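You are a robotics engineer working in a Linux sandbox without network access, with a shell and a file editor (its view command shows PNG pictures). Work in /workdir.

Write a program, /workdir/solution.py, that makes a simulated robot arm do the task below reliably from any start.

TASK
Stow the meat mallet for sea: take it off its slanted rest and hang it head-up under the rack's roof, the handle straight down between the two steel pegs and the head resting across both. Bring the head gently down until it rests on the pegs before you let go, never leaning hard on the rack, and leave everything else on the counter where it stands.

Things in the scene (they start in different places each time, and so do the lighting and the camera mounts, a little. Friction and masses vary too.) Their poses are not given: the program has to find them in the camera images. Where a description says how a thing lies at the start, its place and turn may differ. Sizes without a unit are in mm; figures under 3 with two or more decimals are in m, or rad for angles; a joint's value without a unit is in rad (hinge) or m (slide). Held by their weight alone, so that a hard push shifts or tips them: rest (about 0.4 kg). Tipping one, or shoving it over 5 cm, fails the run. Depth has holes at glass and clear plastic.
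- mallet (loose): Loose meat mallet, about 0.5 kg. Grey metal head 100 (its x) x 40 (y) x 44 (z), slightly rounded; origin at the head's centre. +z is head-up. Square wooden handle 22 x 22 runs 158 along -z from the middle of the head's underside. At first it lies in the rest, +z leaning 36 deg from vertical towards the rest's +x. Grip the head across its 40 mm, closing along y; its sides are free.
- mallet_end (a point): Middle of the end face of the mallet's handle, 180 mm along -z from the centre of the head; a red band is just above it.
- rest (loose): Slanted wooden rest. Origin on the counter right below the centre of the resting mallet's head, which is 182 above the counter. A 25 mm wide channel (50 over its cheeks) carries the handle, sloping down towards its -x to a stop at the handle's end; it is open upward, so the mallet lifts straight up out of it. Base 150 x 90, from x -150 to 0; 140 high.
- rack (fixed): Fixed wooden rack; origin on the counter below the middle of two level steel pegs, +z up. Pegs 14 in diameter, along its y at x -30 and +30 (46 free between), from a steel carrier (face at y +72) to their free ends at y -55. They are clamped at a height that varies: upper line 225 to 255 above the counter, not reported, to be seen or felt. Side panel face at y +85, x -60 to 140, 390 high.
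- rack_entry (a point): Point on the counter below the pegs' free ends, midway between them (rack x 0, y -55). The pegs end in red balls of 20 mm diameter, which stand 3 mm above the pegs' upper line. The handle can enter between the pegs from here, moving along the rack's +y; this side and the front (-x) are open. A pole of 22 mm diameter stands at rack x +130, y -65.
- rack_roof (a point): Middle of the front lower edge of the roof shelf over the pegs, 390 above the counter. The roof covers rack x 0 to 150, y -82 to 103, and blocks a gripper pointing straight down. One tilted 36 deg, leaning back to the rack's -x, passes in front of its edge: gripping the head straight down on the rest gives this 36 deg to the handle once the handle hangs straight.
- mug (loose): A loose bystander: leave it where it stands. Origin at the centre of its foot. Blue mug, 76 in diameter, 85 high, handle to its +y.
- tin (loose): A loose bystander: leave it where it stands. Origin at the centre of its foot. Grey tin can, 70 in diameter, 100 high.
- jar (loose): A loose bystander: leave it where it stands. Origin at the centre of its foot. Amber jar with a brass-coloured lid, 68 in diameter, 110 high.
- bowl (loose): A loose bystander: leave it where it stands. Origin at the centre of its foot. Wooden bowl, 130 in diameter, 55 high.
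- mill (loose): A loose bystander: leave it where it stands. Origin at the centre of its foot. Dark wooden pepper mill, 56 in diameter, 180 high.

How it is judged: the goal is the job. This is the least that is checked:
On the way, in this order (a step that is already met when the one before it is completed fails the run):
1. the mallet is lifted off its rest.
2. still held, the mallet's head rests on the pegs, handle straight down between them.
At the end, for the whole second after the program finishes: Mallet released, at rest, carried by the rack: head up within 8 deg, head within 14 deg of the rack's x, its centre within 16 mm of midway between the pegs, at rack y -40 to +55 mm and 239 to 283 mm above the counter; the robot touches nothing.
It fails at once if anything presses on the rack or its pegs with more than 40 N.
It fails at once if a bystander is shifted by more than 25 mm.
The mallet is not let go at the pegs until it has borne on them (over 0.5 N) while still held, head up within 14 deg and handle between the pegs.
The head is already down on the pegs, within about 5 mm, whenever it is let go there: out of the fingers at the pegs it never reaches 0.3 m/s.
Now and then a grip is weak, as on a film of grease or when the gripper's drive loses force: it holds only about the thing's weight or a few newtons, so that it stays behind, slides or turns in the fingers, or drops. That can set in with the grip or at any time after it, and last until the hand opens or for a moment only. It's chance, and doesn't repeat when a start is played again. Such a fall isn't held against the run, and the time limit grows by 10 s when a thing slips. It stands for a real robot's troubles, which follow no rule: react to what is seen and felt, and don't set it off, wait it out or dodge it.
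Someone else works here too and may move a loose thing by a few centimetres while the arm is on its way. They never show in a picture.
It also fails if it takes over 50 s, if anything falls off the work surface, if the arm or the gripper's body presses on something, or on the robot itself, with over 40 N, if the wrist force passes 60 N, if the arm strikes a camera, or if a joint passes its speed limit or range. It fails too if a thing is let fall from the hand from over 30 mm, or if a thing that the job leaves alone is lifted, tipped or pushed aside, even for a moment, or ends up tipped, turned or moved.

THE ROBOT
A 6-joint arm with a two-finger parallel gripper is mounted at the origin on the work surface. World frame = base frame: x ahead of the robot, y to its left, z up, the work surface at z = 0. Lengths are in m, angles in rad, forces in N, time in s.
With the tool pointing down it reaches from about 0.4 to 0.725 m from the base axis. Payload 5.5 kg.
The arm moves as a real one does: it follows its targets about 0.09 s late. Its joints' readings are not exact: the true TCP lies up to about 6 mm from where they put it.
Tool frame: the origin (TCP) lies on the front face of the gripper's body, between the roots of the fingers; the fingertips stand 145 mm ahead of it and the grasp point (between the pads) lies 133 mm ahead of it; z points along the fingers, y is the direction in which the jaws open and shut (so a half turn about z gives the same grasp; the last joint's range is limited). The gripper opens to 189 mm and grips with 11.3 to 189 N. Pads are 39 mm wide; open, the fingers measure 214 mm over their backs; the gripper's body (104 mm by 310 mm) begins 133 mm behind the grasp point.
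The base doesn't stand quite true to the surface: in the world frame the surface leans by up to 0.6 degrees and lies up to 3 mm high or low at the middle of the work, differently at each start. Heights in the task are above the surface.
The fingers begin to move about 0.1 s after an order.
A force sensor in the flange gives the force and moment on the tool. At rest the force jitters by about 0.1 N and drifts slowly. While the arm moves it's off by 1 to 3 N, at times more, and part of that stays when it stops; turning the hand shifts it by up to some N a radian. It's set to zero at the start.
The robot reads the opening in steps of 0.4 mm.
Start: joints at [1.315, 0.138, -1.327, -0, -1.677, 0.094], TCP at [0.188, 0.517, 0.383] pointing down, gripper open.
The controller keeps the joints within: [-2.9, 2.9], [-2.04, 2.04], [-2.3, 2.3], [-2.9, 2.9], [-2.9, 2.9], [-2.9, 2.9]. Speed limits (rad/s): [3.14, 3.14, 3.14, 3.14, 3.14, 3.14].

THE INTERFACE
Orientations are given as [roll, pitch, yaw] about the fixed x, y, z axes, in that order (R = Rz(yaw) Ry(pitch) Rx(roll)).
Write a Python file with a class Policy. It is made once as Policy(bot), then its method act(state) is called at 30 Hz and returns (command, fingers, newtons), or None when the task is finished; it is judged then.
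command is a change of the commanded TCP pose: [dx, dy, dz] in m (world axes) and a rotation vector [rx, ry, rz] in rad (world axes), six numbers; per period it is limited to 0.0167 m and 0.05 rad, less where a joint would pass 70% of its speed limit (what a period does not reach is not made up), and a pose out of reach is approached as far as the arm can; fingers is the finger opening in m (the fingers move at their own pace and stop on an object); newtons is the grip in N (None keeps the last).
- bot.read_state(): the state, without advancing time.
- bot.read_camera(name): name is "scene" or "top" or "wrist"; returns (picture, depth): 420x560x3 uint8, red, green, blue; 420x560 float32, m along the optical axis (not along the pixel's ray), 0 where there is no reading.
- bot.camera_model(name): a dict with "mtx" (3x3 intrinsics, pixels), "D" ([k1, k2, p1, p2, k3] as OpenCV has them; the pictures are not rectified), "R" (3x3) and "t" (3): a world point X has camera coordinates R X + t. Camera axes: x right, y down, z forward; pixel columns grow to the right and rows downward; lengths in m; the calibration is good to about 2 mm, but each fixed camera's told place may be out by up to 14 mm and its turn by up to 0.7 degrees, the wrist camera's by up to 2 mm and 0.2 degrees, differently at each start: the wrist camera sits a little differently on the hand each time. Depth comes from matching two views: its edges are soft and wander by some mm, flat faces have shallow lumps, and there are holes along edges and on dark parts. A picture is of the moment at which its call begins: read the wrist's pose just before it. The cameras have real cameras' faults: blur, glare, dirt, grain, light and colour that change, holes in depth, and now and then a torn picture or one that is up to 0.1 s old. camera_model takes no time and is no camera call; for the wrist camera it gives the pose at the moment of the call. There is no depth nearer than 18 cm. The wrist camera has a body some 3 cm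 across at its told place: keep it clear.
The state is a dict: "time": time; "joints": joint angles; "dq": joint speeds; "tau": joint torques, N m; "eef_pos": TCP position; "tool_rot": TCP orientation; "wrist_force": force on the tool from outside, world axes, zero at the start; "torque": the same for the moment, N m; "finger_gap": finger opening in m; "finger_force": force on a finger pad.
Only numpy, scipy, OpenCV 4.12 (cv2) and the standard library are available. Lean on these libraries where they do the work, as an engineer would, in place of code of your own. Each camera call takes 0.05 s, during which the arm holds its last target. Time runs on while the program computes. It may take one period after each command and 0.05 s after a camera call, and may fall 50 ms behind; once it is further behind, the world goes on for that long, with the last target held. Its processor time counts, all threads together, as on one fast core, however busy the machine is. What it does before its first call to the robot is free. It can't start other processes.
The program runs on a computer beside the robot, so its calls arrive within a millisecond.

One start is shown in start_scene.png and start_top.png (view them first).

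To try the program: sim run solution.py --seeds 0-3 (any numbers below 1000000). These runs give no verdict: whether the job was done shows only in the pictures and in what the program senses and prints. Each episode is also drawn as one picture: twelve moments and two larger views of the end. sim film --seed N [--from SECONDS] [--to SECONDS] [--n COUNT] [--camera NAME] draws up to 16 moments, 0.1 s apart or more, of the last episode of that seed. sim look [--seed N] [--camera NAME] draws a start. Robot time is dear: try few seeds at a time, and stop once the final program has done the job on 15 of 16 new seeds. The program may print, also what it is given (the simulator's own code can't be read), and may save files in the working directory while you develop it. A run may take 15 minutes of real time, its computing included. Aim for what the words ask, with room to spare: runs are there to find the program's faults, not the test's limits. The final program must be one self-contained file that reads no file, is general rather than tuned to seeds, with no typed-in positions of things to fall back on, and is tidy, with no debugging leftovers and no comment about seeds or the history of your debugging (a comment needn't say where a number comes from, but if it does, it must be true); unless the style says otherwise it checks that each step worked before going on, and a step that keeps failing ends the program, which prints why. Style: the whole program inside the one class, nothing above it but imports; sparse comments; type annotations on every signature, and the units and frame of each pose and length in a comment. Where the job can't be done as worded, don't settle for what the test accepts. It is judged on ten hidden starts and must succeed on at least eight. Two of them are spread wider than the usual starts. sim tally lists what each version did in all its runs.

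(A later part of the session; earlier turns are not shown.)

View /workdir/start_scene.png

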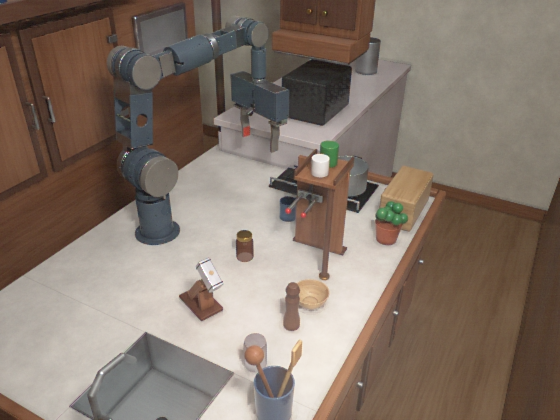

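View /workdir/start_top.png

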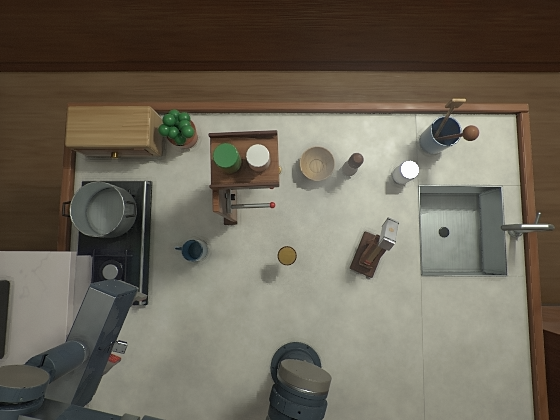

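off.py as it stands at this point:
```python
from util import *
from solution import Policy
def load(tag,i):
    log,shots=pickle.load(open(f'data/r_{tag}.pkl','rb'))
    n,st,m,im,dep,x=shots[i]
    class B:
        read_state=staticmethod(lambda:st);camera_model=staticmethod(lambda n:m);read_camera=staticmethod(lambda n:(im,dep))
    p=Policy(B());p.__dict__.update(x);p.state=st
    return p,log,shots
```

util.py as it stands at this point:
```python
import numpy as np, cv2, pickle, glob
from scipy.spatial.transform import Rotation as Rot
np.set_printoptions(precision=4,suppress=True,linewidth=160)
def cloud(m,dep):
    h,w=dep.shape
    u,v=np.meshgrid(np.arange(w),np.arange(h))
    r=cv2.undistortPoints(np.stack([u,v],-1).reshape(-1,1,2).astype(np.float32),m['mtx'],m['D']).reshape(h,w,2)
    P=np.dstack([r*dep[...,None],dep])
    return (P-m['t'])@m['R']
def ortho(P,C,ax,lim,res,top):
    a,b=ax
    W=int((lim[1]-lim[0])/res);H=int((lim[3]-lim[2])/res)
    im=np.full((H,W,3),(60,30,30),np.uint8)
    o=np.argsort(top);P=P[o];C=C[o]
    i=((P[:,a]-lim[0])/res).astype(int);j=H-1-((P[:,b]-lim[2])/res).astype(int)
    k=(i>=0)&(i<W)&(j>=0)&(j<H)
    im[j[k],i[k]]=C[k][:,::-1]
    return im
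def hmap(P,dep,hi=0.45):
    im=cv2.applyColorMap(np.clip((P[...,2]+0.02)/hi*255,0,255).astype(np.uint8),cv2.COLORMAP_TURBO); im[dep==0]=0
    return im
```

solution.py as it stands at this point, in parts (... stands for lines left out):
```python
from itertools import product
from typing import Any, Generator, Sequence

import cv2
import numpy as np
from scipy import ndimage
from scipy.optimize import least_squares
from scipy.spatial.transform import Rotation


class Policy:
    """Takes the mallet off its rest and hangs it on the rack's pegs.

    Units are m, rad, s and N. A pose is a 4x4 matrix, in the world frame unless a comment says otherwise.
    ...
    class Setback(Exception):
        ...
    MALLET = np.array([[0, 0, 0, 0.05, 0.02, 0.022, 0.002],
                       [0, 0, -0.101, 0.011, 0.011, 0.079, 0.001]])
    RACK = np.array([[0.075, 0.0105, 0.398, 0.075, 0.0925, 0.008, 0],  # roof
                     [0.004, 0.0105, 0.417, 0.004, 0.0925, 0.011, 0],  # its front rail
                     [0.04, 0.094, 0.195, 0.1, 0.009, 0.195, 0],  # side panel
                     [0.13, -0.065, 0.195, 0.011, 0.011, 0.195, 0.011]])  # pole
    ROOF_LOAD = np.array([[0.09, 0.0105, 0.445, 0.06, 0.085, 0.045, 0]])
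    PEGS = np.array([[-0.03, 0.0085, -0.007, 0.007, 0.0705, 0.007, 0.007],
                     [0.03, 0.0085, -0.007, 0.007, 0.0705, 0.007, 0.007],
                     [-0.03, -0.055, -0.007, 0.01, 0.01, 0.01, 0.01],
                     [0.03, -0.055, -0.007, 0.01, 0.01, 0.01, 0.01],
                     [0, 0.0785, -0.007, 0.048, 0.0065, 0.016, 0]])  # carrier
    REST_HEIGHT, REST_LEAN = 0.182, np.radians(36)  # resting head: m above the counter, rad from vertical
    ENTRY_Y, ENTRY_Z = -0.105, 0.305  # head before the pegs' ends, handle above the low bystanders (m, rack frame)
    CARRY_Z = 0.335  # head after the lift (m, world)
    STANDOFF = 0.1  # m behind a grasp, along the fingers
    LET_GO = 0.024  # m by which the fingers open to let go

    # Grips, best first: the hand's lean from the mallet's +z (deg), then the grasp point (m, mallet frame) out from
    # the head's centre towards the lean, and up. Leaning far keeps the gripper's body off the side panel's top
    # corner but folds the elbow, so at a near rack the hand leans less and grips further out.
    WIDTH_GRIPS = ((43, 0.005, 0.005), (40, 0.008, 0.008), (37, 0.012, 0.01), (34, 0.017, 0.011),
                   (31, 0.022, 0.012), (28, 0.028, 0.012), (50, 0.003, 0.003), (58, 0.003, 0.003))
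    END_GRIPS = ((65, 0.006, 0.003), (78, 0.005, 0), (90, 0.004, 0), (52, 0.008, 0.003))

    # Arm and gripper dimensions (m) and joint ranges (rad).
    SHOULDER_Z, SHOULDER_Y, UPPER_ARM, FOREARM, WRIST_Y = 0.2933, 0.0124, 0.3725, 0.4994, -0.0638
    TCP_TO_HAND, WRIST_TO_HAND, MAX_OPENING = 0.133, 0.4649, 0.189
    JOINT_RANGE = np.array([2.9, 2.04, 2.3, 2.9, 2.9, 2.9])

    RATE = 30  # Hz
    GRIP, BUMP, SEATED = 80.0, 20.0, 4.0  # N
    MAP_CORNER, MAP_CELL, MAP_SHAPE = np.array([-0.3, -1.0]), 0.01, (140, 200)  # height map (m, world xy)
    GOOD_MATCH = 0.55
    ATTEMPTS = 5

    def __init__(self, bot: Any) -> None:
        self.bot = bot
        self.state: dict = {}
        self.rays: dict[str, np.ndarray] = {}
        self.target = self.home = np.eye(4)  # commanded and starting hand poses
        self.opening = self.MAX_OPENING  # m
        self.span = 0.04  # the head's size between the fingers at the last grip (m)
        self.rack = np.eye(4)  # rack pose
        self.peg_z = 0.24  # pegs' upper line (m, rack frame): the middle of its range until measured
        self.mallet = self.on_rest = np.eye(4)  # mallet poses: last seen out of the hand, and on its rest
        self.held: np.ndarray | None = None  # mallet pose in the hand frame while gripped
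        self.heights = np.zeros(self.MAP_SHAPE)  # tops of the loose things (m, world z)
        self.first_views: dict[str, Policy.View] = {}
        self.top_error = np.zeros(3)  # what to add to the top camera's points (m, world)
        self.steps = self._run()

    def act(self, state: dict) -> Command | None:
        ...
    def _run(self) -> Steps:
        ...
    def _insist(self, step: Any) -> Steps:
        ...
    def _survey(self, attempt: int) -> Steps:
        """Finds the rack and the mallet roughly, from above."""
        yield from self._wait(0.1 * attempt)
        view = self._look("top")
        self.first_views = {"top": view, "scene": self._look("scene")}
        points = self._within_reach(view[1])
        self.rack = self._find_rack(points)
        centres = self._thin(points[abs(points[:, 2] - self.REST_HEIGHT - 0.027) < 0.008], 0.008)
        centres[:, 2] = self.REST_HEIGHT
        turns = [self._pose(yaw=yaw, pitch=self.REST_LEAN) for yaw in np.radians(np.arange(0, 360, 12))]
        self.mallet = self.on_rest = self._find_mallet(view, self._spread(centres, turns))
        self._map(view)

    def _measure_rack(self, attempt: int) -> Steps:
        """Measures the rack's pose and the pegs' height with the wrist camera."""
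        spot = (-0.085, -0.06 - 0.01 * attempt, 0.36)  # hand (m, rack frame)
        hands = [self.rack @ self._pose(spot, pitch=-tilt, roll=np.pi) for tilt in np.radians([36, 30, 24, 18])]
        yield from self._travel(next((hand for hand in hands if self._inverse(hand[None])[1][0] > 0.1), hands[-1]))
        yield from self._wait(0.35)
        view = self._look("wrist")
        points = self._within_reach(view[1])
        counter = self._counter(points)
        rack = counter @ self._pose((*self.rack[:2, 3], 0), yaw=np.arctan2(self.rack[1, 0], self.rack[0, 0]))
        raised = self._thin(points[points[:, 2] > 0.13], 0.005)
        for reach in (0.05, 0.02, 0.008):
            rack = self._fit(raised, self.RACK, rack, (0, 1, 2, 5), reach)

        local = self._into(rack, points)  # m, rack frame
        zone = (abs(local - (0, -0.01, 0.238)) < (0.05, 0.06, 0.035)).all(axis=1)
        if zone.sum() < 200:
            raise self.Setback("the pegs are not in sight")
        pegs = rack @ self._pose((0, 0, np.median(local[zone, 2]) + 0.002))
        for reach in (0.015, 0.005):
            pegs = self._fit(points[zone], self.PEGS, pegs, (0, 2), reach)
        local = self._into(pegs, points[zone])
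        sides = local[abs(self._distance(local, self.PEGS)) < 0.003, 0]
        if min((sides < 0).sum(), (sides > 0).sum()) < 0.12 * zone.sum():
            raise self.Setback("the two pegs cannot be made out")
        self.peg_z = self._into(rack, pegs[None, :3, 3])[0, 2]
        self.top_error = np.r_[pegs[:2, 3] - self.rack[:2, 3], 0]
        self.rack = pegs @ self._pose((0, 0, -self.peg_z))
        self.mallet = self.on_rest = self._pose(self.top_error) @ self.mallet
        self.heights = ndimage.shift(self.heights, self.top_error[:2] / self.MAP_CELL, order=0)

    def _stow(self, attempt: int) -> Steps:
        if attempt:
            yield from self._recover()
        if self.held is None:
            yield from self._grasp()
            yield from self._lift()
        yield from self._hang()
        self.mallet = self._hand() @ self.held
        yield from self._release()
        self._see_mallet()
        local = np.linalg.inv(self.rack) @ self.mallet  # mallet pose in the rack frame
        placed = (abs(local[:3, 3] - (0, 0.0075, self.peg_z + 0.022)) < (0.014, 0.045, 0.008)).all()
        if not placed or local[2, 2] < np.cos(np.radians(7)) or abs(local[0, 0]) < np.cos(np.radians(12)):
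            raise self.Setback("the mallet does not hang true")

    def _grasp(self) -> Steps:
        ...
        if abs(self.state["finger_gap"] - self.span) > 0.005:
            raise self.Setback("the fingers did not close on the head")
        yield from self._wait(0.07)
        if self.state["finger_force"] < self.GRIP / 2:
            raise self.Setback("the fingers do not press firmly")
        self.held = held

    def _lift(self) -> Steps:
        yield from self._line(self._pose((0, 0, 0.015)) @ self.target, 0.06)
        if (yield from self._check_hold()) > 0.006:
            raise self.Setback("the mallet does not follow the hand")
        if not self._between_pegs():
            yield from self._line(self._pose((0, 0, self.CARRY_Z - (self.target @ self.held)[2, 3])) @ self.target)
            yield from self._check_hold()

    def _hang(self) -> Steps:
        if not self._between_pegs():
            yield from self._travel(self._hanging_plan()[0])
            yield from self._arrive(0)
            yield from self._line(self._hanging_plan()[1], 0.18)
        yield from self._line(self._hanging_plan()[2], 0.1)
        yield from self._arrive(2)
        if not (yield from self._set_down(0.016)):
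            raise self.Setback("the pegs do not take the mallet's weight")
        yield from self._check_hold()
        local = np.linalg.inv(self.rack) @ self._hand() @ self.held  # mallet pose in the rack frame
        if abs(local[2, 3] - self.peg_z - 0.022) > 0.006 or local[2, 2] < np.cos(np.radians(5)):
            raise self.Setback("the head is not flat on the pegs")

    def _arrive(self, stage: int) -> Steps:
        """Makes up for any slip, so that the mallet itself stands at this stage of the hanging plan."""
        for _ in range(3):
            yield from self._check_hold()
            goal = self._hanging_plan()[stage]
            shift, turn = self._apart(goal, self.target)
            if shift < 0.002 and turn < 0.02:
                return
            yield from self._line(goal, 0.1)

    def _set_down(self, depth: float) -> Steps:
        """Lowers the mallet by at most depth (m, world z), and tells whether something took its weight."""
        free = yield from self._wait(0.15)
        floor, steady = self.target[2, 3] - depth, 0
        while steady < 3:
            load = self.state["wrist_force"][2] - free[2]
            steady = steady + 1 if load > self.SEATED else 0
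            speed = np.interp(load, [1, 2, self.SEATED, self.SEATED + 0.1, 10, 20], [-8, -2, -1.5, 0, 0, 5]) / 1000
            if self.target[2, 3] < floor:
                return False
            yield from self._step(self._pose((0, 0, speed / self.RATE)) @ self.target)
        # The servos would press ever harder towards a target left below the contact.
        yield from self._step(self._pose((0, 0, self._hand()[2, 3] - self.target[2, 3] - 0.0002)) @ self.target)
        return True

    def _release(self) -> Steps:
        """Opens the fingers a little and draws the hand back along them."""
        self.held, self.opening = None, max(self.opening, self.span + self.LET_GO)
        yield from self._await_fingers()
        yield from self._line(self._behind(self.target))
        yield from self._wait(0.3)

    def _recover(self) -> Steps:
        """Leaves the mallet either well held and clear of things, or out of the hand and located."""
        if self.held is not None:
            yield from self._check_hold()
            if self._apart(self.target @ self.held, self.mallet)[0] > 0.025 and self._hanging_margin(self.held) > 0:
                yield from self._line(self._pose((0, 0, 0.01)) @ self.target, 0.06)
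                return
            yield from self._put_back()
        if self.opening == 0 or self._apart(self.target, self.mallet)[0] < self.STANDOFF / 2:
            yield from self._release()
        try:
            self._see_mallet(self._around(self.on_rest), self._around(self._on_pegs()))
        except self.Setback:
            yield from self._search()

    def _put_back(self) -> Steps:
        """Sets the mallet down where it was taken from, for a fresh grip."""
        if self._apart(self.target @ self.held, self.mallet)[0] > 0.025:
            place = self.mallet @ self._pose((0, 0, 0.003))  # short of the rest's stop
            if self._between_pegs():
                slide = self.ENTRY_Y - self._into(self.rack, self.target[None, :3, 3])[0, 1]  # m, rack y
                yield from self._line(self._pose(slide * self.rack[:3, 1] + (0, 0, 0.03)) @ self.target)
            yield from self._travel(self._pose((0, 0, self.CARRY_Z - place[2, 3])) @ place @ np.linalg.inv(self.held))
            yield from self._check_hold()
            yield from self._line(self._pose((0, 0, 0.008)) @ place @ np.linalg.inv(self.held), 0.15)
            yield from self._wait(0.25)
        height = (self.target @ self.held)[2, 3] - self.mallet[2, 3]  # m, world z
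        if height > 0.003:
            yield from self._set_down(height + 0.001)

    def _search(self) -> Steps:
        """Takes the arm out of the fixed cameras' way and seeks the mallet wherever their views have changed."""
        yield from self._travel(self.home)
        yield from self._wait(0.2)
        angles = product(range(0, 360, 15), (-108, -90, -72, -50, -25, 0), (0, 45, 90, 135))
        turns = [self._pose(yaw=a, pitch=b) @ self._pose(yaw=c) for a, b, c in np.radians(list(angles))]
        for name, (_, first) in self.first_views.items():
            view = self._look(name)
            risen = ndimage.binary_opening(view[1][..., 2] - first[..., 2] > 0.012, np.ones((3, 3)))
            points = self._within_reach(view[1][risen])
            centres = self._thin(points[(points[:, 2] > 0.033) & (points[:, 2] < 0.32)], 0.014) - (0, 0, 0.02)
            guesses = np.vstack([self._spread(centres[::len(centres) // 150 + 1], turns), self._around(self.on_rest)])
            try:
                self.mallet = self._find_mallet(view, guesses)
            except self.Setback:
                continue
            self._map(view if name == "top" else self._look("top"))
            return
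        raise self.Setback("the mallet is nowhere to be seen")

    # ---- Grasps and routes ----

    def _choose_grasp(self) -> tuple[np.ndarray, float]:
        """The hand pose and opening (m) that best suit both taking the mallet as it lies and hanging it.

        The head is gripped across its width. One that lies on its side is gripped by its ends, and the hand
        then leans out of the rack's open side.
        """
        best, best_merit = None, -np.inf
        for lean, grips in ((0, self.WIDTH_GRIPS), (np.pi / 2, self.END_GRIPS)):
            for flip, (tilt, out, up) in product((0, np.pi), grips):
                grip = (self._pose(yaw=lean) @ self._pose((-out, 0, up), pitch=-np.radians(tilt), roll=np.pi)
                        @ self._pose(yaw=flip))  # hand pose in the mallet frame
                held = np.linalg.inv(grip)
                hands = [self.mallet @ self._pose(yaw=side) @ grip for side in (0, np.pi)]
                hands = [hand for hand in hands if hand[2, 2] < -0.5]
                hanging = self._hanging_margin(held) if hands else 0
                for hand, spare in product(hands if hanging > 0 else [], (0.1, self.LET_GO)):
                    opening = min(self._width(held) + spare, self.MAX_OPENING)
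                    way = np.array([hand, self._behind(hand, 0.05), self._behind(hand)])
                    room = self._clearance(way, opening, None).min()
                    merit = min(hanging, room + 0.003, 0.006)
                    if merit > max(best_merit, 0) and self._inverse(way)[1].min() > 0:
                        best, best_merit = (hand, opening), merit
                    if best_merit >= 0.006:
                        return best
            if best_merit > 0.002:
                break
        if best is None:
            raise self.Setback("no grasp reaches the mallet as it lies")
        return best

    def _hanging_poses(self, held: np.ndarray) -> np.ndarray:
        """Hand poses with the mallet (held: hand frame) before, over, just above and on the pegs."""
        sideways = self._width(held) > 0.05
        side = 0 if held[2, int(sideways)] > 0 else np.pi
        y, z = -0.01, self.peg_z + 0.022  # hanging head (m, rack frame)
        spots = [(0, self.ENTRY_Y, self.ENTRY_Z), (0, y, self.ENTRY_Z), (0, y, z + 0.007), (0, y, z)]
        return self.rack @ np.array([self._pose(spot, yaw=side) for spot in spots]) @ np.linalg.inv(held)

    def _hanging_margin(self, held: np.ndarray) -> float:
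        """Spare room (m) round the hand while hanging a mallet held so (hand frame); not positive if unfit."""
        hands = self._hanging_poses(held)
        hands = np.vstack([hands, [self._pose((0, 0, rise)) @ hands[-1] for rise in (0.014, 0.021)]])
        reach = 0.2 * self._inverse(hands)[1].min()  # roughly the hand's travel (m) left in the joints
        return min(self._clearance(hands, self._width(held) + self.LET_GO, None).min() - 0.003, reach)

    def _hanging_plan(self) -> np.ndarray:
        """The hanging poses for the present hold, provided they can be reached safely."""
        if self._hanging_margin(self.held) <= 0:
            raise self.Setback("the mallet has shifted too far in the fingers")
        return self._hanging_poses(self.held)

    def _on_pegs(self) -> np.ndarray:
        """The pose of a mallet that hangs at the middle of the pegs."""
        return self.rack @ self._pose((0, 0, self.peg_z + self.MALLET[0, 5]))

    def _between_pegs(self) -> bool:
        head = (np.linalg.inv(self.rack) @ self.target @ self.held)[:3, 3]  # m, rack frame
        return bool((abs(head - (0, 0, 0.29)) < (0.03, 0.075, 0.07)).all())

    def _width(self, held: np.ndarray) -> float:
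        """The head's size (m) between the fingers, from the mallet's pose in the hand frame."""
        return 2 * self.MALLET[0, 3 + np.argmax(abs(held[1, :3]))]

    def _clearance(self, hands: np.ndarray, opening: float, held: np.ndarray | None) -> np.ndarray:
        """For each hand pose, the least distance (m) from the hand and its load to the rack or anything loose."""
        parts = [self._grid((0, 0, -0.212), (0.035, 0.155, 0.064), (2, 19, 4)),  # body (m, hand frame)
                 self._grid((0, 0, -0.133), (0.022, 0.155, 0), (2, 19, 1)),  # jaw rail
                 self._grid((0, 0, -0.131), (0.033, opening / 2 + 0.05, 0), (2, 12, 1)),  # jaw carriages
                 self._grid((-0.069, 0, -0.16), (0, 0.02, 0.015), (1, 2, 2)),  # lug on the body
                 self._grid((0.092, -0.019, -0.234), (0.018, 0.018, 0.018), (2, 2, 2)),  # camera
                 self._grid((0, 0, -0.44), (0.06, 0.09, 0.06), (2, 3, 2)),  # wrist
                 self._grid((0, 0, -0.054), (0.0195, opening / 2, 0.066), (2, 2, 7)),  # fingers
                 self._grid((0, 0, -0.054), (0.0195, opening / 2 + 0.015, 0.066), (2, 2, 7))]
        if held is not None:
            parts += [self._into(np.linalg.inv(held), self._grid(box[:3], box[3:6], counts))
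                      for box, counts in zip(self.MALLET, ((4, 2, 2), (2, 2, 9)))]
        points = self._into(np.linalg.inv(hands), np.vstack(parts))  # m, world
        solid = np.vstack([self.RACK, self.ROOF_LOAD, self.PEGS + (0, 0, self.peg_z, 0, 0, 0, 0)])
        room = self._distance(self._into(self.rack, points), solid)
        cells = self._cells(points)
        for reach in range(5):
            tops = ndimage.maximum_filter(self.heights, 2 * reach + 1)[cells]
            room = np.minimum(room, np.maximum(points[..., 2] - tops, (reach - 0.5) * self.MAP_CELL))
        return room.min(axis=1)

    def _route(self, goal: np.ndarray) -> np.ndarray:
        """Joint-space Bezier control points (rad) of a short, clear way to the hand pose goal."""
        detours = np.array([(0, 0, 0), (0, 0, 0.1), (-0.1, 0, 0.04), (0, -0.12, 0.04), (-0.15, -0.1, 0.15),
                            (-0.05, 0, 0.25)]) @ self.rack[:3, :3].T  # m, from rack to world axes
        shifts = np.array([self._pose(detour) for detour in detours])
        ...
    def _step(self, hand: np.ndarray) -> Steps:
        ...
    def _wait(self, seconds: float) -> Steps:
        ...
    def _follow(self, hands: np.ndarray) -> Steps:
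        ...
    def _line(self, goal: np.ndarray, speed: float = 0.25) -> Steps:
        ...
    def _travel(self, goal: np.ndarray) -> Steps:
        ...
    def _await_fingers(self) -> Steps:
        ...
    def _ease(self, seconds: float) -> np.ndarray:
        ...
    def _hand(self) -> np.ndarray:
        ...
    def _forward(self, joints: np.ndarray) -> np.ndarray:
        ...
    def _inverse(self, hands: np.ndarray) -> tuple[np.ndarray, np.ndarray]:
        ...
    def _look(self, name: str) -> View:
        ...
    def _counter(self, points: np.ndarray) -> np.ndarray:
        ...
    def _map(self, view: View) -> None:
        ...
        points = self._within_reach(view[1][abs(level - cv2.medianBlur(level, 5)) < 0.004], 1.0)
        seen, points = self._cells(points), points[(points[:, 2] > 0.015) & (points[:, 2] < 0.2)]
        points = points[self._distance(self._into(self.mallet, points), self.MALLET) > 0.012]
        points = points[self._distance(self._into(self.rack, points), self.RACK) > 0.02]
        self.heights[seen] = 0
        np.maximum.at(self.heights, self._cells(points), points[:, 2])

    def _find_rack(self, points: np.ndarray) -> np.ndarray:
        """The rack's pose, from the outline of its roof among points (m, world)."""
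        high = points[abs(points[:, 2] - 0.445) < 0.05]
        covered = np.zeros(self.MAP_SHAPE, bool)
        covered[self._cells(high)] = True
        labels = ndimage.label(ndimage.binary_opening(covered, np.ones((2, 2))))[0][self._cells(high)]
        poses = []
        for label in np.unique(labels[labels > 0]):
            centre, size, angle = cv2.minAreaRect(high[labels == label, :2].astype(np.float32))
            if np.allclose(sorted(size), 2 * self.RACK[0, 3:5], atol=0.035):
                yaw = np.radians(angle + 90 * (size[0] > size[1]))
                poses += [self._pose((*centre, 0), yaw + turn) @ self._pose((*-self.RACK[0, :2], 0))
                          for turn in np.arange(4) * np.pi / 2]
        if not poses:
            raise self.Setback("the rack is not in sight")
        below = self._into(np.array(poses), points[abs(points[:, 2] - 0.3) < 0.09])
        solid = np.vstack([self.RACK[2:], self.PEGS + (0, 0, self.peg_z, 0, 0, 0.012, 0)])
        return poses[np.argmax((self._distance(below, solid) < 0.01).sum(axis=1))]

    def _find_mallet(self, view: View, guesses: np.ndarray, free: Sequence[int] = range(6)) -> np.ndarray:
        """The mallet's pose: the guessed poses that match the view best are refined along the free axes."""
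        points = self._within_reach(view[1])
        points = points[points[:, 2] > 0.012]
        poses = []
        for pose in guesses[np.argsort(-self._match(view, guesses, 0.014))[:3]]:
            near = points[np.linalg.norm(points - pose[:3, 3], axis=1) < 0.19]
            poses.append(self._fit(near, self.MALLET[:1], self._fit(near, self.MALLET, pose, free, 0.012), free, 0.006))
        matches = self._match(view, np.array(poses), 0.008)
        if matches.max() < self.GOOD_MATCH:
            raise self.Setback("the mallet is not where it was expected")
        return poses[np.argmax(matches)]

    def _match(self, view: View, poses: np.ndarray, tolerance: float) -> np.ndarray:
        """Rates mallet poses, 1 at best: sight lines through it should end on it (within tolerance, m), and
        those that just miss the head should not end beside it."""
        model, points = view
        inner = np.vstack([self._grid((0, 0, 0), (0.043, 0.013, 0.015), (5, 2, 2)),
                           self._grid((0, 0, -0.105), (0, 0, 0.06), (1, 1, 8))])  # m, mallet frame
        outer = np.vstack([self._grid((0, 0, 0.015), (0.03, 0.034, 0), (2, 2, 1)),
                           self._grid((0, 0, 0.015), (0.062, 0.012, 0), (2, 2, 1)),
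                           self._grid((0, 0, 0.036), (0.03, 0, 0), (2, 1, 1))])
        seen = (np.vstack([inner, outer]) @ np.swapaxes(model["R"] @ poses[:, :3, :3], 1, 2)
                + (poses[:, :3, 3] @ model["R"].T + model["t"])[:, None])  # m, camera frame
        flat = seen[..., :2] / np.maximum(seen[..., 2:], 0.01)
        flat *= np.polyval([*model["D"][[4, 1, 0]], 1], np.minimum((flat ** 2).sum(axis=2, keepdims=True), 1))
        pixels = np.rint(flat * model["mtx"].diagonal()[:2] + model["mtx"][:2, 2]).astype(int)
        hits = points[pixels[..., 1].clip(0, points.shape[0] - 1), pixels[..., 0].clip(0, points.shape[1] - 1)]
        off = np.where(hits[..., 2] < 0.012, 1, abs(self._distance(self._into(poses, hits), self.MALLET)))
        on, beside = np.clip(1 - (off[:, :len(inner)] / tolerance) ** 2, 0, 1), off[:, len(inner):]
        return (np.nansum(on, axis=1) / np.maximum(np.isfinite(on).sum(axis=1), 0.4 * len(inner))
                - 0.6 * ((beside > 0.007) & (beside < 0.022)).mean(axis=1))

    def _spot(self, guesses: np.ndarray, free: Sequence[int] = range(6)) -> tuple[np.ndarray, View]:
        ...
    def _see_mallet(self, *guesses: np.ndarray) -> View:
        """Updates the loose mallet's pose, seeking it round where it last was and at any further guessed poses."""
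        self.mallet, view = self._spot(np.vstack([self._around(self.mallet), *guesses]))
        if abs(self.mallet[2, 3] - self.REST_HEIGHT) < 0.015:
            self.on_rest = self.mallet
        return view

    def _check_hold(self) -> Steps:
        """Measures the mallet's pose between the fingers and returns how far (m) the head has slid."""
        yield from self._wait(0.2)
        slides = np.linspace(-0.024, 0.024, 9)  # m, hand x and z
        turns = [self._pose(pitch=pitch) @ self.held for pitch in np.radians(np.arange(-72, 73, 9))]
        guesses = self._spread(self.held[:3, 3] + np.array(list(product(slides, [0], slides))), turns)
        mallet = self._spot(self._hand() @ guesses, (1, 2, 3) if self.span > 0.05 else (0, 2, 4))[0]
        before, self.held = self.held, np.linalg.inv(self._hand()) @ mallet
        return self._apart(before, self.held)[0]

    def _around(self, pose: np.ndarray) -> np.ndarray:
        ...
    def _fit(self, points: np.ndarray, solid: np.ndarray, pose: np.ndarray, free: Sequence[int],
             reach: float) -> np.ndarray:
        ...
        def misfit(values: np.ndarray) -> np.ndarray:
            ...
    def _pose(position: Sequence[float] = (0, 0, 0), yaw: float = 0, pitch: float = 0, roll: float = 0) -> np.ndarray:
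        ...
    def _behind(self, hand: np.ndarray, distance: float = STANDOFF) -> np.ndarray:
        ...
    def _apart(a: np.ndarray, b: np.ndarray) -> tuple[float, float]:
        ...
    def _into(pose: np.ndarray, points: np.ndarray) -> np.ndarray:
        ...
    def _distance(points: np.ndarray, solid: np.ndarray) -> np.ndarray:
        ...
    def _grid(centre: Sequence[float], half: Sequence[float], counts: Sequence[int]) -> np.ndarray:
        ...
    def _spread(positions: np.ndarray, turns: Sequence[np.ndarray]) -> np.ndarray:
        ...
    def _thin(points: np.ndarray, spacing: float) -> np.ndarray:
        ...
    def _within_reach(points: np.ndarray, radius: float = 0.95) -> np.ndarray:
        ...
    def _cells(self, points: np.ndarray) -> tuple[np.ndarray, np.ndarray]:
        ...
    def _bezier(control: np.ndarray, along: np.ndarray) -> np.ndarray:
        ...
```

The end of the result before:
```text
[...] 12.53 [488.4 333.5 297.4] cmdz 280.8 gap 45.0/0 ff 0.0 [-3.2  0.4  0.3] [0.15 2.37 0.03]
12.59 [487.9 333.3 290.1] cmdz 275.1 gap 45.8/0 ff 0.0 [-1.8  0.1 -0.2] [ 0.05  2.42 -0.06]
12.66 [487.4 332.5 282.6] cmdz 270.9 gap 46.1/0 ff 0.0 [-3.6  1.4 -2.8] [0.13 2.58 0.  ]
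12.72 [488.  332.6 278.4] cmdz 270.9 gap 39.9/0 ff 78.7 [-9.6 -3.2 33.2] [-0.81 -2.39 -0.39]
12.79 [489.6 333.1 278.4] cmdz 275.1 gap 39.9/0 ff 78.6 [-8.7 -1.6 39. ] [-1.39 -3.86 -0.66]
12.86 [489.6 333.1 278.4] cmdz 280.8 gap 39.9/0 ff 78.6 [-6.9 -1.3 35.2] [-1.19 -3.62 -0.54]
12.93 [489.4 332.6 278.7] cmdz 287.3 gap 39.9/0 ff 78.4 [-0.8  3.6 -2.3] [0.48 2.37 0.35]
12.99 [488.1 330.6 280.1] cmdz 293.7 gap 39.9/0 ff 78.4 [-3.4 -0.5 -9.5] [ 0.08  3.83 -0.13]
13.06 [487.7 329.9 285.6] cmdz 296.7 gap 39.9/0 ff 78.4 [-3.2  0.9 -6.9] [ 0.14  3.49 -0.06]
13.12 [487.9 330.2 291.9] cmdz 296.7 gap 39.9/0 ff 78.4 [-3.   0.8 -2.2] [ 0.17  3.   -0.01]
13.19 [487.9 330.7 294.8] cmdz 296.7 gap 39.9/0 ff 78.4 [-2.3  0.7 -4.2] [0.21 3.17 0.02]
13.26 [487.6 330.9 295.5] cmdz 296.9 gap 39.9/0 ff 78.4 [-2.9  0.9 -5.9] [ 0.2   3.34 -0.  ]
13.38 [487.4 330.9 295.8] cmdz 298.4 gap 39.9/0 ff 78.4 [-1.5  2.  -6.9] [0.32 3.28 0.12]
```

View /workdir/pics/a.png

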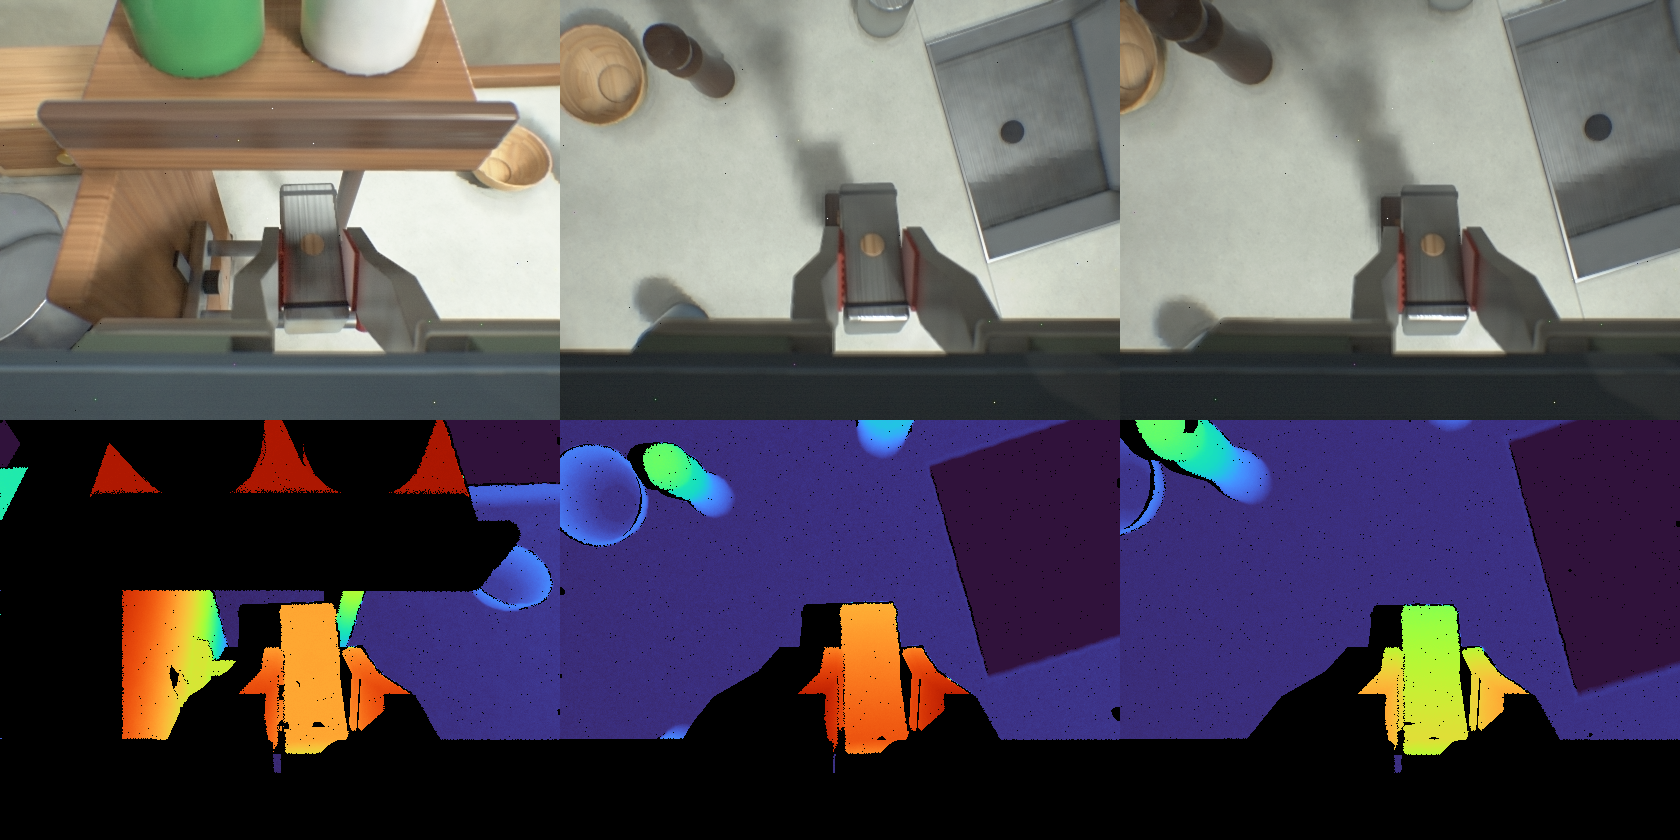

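```bash
cd /workdir; python3 - <<'E'
s=open('/workdir/solution.py').read()
def rep(a,b,n=1):
    global s
    assert s.count(a)==n,(s.count(a),a)
    s=s.replace(a,b)
def body(name,nxt,new):
    global s
    a=s.index(f"    def {name}(");b=s.index(nxt,a)
    s=s[:a]+new+s[b:]
rep("self.mallet = self.on_rest = np.eye(4)  # mallet poses: last seen out of the hand, and on its rest","self.mallet = np.eye(4)  # mallet pose when last seen out of the hand")
rep("self.mallet = self.on_rest =","self.mallet =",2)
rep("""        if abs(self.mallet[2, 3] - self.REST_HEIGHT) < 0.015:
            self.on_rest = self.mallet
""","")
rep("""(52, 0.008, 0.003))
""","""(52, 0.008, 0.003))
    HANDLE_GRIPS = ((90, 0.002, -0.07), (115, 0.006, -0.07), (135, 0.008, -0.08), (115, 0.006, -0.14),
                    (135, 0.008, -0.14))
""")
rep("ATTEMPTS = 5","ATTEMPTS = 6")
rep("""            yield from self._lift()
        yield from self._hang()""","""            yield from self._lift()
        yield from self._hang()""")
body("_lift","    def _release",'''    def _lift(self) -> Steps:
        yield from self._line(self._pose((0, 0, 0.015)) @ self.target, 0.06)
        if (yield from self._check_hold()) > 0.006:
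            raise self.Setback("the mallet does not follow the hand")
        if self._lay_on_rest():
            yield from self._line(self._pose((0, 0, self.LIFT - 0.015)) @ self.target, 0.2)
            yield from self._check_hold()

    def _hang(self) -> Steps:
        if not self._between_pegs():
            yield from self._travel(self._hanging_plan()[0])
            yield from self._arrive(0)
            yield from self._line(self._hanging_plan()[1], 0.15)
        yield from self._line(self._hanging_plan()[2], 0.1)
        yield from self._arrive(2)
        if not (yield from self._set_down(self.HOVER, 0.008)):
            raise self.Setback("the pegs do not take the mallet's weight")
        yield from self._check_hold()
        local = np.linalg.inv(self._on_pegs()) @ self._hand() @ self.held  # mallet pose from a hanging one
        if abs(local[2, 3]) > 0.005 or local[2, 2] < np.cos(np.radians(4)):
            raise self.Setback("the head is not flat on the pegs")

    def _arrive(self, stage: int) -> Steps:
        """Makes up for any slip, so that the mallet itself stands at this stage of the hanging plan."""
        for _ in range(3):
            yield from self._check_hold()
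            goal = self._hanging_plan()[stage]
            shift, turn = self._apart(goal, self.target)
            if shift < 0.002 and turn < 0.02:
                return
            yield from self._line(goal, 0.1)

    def _set_down(self, height: float, beyond: float) -> Steps:
        """Lowers the mallet onto a support expected height (m) below, or at most beyond (m) further, and tells
        whether that took its weight."""
        free = yield from self._wait(0.1)
        contact, steady = self.target[2, 3] - height, 0  # expected hand height (m, world z)
        while steady < 3:
            if self.target[2, 3] < contact - beyond:
                return False
            load = self.state["wrist_force"][2] - free[2]
            steady = steady + 1 if load > self.SEATED else 0
            cruise = np.interp(self.target[2, 3] - contact, (0.003, 0.009), (0.007, 0.02))  # m/s
            speed = np.interp(load, (1.5, 2.5, self.SEATED, 5, 10, 20), (cruise, 0.002, 0.002, 0, 0, -0.02))
            yield from self._step(self._pose((0, 0, -speed / self.RATE)) @ self.target)
        # The servos would press ever harder towards a target left below the contact.
        yield from self._step(self._pose((0, 0, self._hand()[2, 3] - self.target[2, 3] - 0.0002)) @ self.target)
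        return True

''')
rep("""        local = np.linalg.inv(self.rack) @ self.mallet  # mallet pose in the rack frame
        placed = (abs(local[:3, 3] - (0, 0.0075, self.peg_z + 0.022)) < (0.014, 0.045, 0.008)).all()""","""        local = np.linalg.inv(self._on_pegs()) @ self.mallet  # mallet pose from a hanging one
        placed = (abs(local[:3, 3]) < (0.012, 0.035, 0.008)).all()""")
rep("    CARRY_Z = 0.335  # head after the lift (m, world)\n","    LIFT, HOVER = 0.153, 0.024  # m straight up from the rest, and from the pegs\n")
body("_recover","    def _hanging_plan",'''    def _recover(self) -> Steps:
        """Leaves the mallet either well held and clear of things, or out of the hand and located."""
        if self.held is not None:
            yield from self._check_hold()
            if self._carried_off() and self._hanging_margin(self.held) > 0:
                yield from self._line(self._pose((0, 0, 0.01)) @ self.target, 0.06)
                return
            yield from self._put_down()
        if self.opening == 0 or self._apart(self.target, self.mallet)[0] < self.STANDOFF / 2:
            yield from self._release()
        try:
            self._see_mallet(self._around(self._on_pegs()))
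        except self.Setback:
            yield from self._search()

    def _put_down(self) -> Steps:
        """Sets the mallet down for a fresh grip."""
        if self._between_pegs():
            self.mallet = self._on_pegs()
        elif self._carried_off():
            place = self._choose_place()
            yield from self._travel(self._pose((0, 0, self.LIFT)) @ place @ np.linalg.inv(self.held))
            yield from self._check_hold()
            yield from self._line(self._pose((0, 0, 0.015)) @ place @ np.linalg.inv(self.held), 0.12)
            yield from self._wait(0.25)
            self.mallet = place
        height = (self.target @ self.held)[2, 3] - self.mallet[2, 3]  # m, world z
        if height > 0.003:
            yield from self._set_down(height, 0.007)

    def _search(self) -> Steps:
        """Takes the arm out of the fixed cameras' way, then looks closely wherever their views have changed."""
        self.opening = self.MAX_OPENING if self._clearance(self.target[None], self.MAX_OPENING, None) > 0.02 else self.opening
        yield from self._travel(self.home)
        self.opening = self.MAX_OPENING
        yield from self._wait(0.2)
        patches = []
        for name, (_, first) in self.first_views.items():
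            points = self._look(name)[1]
            risen = (points[..., 2] - first[..., 2] > 0.014) & (abs(points[..., 2] - 0.17) < 0.15)
            groups = self._groups(self._within_reach(points[ndimage.binary_opening(risen, np.ones((3, 3)))]))
            patches += sorted((group for group in groups if len(group) > 40), key=len, reverse=True)[:2]
        for patch in patches:
            try:
                return (yield from self._inspect(patch))
            except self.Setback:
                continue
        raise self.Setback("the mallet is nowhere to be seen")

    def _inspect(self, patch: np.ndarray) -> Steps:
        """Seeks the mallet, lying in any way, at a patch of points (m, world)."""
        middle = patch.mean(axis=0)
        bearing = np.arctan2(middle[1], middle[0])
        hands = np.array([self._behind(self._pose(middle, bearing + side, -tilt, np.pi), distance) for distance, tilt, side
                          in product((0.22, 0.3), (0.15, 0.4, 0.65, -0.2), (0, 0.6, -0.6, 1.2))])
        yield from self._travel(hands[self._first_clear(hands, 0.03)])
        yield from self._wait(0.3)
        view = self._look("wrist")
        points = self._thin(self._within_reach(view[1]), 0.006)
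        points = points[(np.linalg.norm(points - middle, axis=1) < 0.17) & (points[:, 2] > 0.033)]
        points = points[self._distance(self._into(self.rack, points), self._whole_rack()) > 0.01]
        centres = self._thin(np.vstack([points - (0, 0, depth) for depth in (0.02, 0.05)]), 0.015)
        centres = centres[centres[:, 2] > 0.012]
        centres = centres[np.argsort(KDTree(patch).query(centres)[0])[:120]]
        angles = product(range(0, 360, 18), (0, 30, 55, 75, 90, 105, 125, 150, 180), (0, 45, 90, 135))
        turns = [self._pose(yaw=a, pitch=b) @ self._pose(yaw=c) for a, b, c in np.radians(list(angles))]
        self.mallet = self._find_mallet(view, self._spread(centres, turns))
        self._map(view)

    # ---- Grasps and routes ----

    def _choose_grasp(self) -> tuple[np.ndarray, float]:
        """The hand pose and opening (m) that best suit both taking the mallet as it lies and hanging it.

        The head is gripped across its width. A fallen one may have to be gripped by its ends, the hand then
        leaning out of the rack's open side, or by the handle, only to be laid down where it is easier to take.
        """
        best, best_merit = None, 0.0
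        for lean, grips in ((0, self.WIDTH_GRIPS), (np.pi / 2, self.END_GRIPS), (np.pi / 2, self.HANDLE_GRIPS),
                            (0, self.HANDLE_GRIPS)):
            for tilt, out, up in grips:
                grip = self._pose(yaw=lean) @ self._pose((-out, 0, up), 0, -np.radians(tilt), np.pi)  # mallet frame
                held = np.linalg.inv(grip)
                hands = [self.mallet @ self._pose(yaw=side) @ grip for side in (0, np.pi)]
                hands = sorted((hand for hand in hands if hand[2, 2] < -0.5), key=lambda hand: hand[2, 2])
                hanging = self._hanging_margin(held) if hands and grips is not self.HANDLE_GRIPS else self.AMPLE
                for hand, spare in product(hands, (0.1, 0.05, self.LET_GO)):
                    opening = min(self._width(held) + spare, self.MAX_OPENING)
                    rise = self.LIFT if self._lay_on_rest() else 0.015
                    way = np.array([hand, self._behind(hand, 0.05), self._behind(hand), self._pose((0, 0, rise)) @ hand])
                    merit = min(hanging, self._clearance(way, opening, None).min(), self.AMPLE)
                    if merit > best_merit and self._inverse(way)[1].min() > 0.02:
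                        best, best_merit = (hand, opening), merit
                    if best_merit >= self.AMPLE:
                        return best
            if best is not None:
                return best
        raise self.Setback("no grasp reaches the mallet as it lies")

    def _choose_place(self) -> np.ndarray:
        """A pose to lay the held mallet in: back on its rest if it can be, else on a free part of the counter."""
        across = int(abs(self.held[1, 0]) > 0.5)  # the head's axis that will stand upright
        lying = self._pose(pitch=np.pi / 2) @ self._pose(yaw=np.pi * (self.held[2, across] < 0) - across * np.pi / 2)
        spots = self._grid((0.5, 0, self.MALLET[0, 3 + across]), (0.16, 0.32, 0), (9, 17, 1))  # m, world
        room = np.minimum(self.MAP_CELL * ndimage.distance_transform_edt(self.heights == 0)[self._cells(spots)],
                          np.linalg.norm(spots - self.rack[:3, 3], axis=1) - 0.15)
        turns = [self._pose(yaw=yaw) @ lying for yaw in np.radians((0, -40, 40, -80, 80))]
        places = self._spread(spots[np.argsort(-room)[:30]], turns)
        if self._lay_on_rest():
            places = np.vstack([[self.mallet @ self._pose((0, 0, 0.003))], places])  # short of the rest's stop
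        return places[self._first_clear(self._pose((0, 0, 0.03)) @ places @ np.linalg.inv(self.held), 0.02)]

    def _first_clear(self, hands: np.ndarray, room: float) -> int:
        """The index of the first hand pose that is well within reach and has this much room (m) round it."""
        for index in np.flatnonzero(self._inverse(hands)[1] > 0.1):
            load = self.held if hands[index, 2, 3] < self.REST_HEIGHT else None  # the rest encloses the handle
            if self._clearance(hands[[index]], self.state["finger_gap"], load)[0] > room:
                return index
        raise self.Setback("there is no room for the hand")

    def _hanging_poses(self, held: np.ndarray) -> np.ndarray:
        """Hand poses with the mallet (held: hand frame) before and over the pegs, then ever closer down to them."""
        side = np.pi * (held[2, int(abs(held[1, 0]) > 0.5)] < 0)
        y, z = -0.01, self.peg_z + self.MALLET[0, 5]  # hanging head (m, rack frame)
        spots = [(0, self.ENTRY_Y, self.ENTRY_Z), (0, y, self.ENTRY_Z)]
        spots += [(0, y, z + rise) for rise in np.linspace(self.HOVER, 0, 4)]
        return self.rack @ np.array([self._pose(spot, yaw=side) for spot in spots]) @ np.linalg.inv(held)

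    def _hanging_margin(self, held: np.ndarray) -> float:
        """Spare room (m) round the hand while hanging a mallet held so (hand frame); not positive if unfit."""
        if self._width(held) < 2 * self.MALLET[0, 4]:
            return 0.0
        hands = self._hanging_poses(held)
        reach = 0.2 * self._inverse(hands)[1].min()  # roughly the hand's travel (m) left in the joints
        return min(self._clearance(hands, self._width(held) + self.LET_GO, None).min() - 0.003, reach)

''')
rep("the mallet has shifted too far in the fingers","the mallet cannot be hung as it is held")
rep('''        """The head's size (m) between the fingers, from the mallet's pose in the hand frame."""
        return 2 * self.MALLET[0, 3 + np.argmax(abs(held[1, :3]))]
''','''        """The mallet's size (m) between the fingers, from its pose in the hand frame."""
        by_handle = np.linalg.inv(held)[2, 3] < -0.04
        return 2 * self.MALLET[int(by_handle), 3 + np.argmax(abs(held[1, :3]))]

    def _lay_on_rest(self) -> bool:
        return abs(self.mallet[2, 3] - self.REST_HEIGHT) < 0.025

    def _carried_off(self) -> bool:
        return self._apart(self.target @ self.held, self.mallet)[0] > 0.025

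    def _whole_rack(self) -> np.ndarray:
        """The rack with its pegs and what stands on its roof, as a solid (m, rack frame)."""
        return np.vstack([self.RACK, self.ROOF_LOAD, self.PEGS + (0, 0, self.peg_z, 0, 0, 0, 0)])
''')
rep("""        solid = np.vstack([self.RACK, self.ROOF_LOAD, self.PEGS + (0, 0, self.peg_z, 0, 0, 0, 0)])
        room = self._distance(self._into(self.rack, points), solid)""","""        room = self._distance(self._into(self.rack, points), self._whole_rack())""")
rep("if self.span > 0.05 else","if abs(self.held[1, 0]) > 0.5 else")
rep("the head's size between the fingers at","the mallet's size between the fingers at")
rep("from scipy.spatial.transform","from scipy.spatial import KDTree\nfrom scipy.spatial.transform")
rep("""        high = points[abs(points[:, 2] - 0.445) < 0.05]
        covered = np.zeros(self.MAP_SHAPE, bool)
        covered[self._cells(high)] = True
        labels = ndimage.label(ndimage.binary_opening(covered, np.ones((2, 2))))[0][self._cells(high)]
        poses = []
        for label in np.unique(labels[labels > 0]):
            centre, size, angle = cv2.minAreaRect(high[labels == label, :2].astype(np.float32))""","""        poses = []
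        for group in self._groups(points[abs(points[:, 2] - 0.445) < 0.05]):
            centre, size, angle = cv2.minAreaRect(group[:, :2].astype(np.float32))""")
rep("""    def _find_rack(""","""    def _groups(self, points: np.ndarray) -> list[np.ndarray]:
        \"\"\"Splits points (m, world) into the patches they form when seen from above.\"\"\"
        covered = np.zeros(self.MAP_SHAPE, bool)
        covered[self._cells(points)] = True
        labels = ndimage.label(ndimage.binary_opening(covered, np.ones((2, 2))))[0][self._cells(points)]
        return [points[labels == label] for label in np.unique(labels[labels > 0])]

    def _find_rack(""")
rep("""            poses.append(self._fit(near, self.MALLET[:1], self._fit(near, self.MALLET, pose, free, 0.012), free, 0.006))
        matches = self._match(view, np.array(poses), 0.008)
        if matches.max() < self.GOOD_MATCH:""","""            solid = self.MALLET[:1] if pose[2, 3] > 0.15 else self.MALLET  # the rest's cheeks would pass for the handle
            poses.append(self._fit(near, solid, self._fit(near, self.MALLET, pose, free, 0.012), free, 0.006))
        matches = self._match(view, np.reshape(poses, (-1, 4, 4)), 0.008)
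        if matches.max(initial=0) < self.GOOD_MATCH:""")
rep("0.014))[:3]]","0.014))[:4]]")
rep("""        on, beside = np.clip(1 - (off[:, :len(inner)] / tolerance) ** 2, 0, 1), off[:, len(inner):]
""","""        nearer = hits + 0.02 * (-model["t"] @ model["R"] - hits) / seen[..., 2:]
        facing = self._distance(self._into(poses, nearer), self.MALLET) > 0
        on, beside = (np.clip(1 - (off / tolerance) ** 2, 0, 1) * facing)[:, :len(inner)], off[:, len(inner):]
""")
rep("should end on it (within tolerance, m), and\n        those","should end on its near side (within\n        tolerance, m), and those")
rep("""        yield from self._travel(next((hand for hand in hands if self._inverse(hand[None])[1][0] > 0.1), hands[-1]))""","""        yield from self._travel(hands[self._first_clear(np.array(hands), 0.015)])""")
rep("spot = (-0.085, -0.06 - 0.01 * attempt, 0.36)","spot = (-0.095, -0.07 - 0.01 * attempt, 0.36)")
rep("np.radians([36, 30, 24, 18])","np.radians([36, 30, 24, 18, 12])")
open('/workdir/solution.py','w').write(s)
E
cat > t1.py <<'E'
from off import *
import time
from hooksf import _f
p,log,shots=load('0.0404',8)
g=p._check_hold()
for _ in g: pass
print(_f(np.linalg.inv(p.held)))
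# planner sweep
p,log,shots=load('0.0404',3);rng=np.random.default_rng(0);H=p.heights.copy();p.home=log[0][1]
import collections;C=collections.Counter()
for k in range(150):
    p.heights[:]=0;p.held=None;p.opening=.189;p.state=dict(p.state,finger_gap=.189)
    p.rack=p._pose((rng.uniform(.43,.7),rng.uniform(.1,.38),0),rng.uniform(-.4,.4));p.peg_z=rng.uniform(.225,.255)
    p.mallet=p._pose((rng.uniform(.42,.64),rng.uniform(-.42,min(0,p.rack[1,3]-.26)),.182),rng.uniform(-1,1),p.REST_LEAN)
    st='view'
    try:
        p.target=p.home;next(p._measure_rack(0))
        hands=np.array([p.rack@p._pose((-.095,-.07,.36),pitch=-t,roll=np.pi) for t in np.radians([36,30,24,18,12])]);p.target=hands[p._first_clear(hands,.015)]
        st='grasp';g,p.opening=p._choose_grasp();st='route1';p._route(p._behind(g));o=p.opening
        p.held=np.linalg.inv(g)@p.mallet;p.target=p._pose((0,0,p.LIFT))@g;p.opening=0;p.state['finger_gap']=.04;st='route2';p._route(p._hanging_plan()[0])
        C[(round(np.degrees(np.arccos(-p.held[2,2]))),round(o,3))]+=1
    except p.Setback as e: print(st,e,_f(p.rack),_f(p.mallet))
print(C)
E
cat > hooksf.py <<'E'
from util import *
def _f(T): return f"{(T[:3,3]*1000).round(1)} {Rot.from_matrix(T[:3,:3]).as_euler('xyz',degrees=True).round(1)}"
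E
time python3 t1.py
```

```text
[-9.2  0.  21.8] [180.  -43.3   0. ]
Traceback (most recent call last):
  File "/workdir/t1.py", line 19, in <module>
    st='grasp';g,p.opening=p._choose_grasp();st='route1';p._route(p._behind(g));o=p.opening
                           ~~~~~~~~~~~~~~~^^
  File "/workdir/solution.py", line 346, in _choose_grasp
    merit = min(hanging, self._clearance(way, opening, None).min(), self.AMPLE)
                                                                    ^^^^^^^^^^
AttributeError: 'Policy' object has no attribute 'AMPLE'

real	0m1.009s
user	0m1.306s
sys	0m0.167s
```

```bash
cd /workdir; grep -q "AMPLE =" solution.py || sed -i 's/^    LET_GO = 0.024.*/&\n    AMPLE = 0.006  # m of spare room at which a grasp is taken without seeking a better one/' solution.py; time python3 t1.py
```

```text
[-9.2  0.  21.8] [180.  -43.3   0. ]
grasp no grasp reaches the mallet as it lies [691.3 104.1   0. ] [ 0.   0.  16.7] [ 630.6 -380.7  182. ] [-0.  36.  54.2]
route2 the mallet cannot be hung as it is held [624.2 104.5   0. ] [ 0.   0.  11.8] [ 624.4 -402.5  182. ] [-0.  36.  39.1]
route2 the mallet cannot be hung as it is held [449.6 105.    0. ] [0.  0.  3.7] [ 634.6 -391.5  182. ] [-0.  36.  -5.5]
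route2 the mallet cannot be hung as it is held [499.7 169.2   0. ] [ 0.   0.  12.5] [ 606.1 -375.   182. ] [ 0.  36.  28.4]
Counter({(43, np.float64(0.14)): 115, (40, np.float64(0.14)): 20, (37, np.float64(0.14)): 7, (50, np.float64(0.14)): 2, (34, np.float64(0.14)): 1, (31, np.float64(0.14)): 1})

real	0m7.547s
user	0m7.790s
sys	0m0.203s
```

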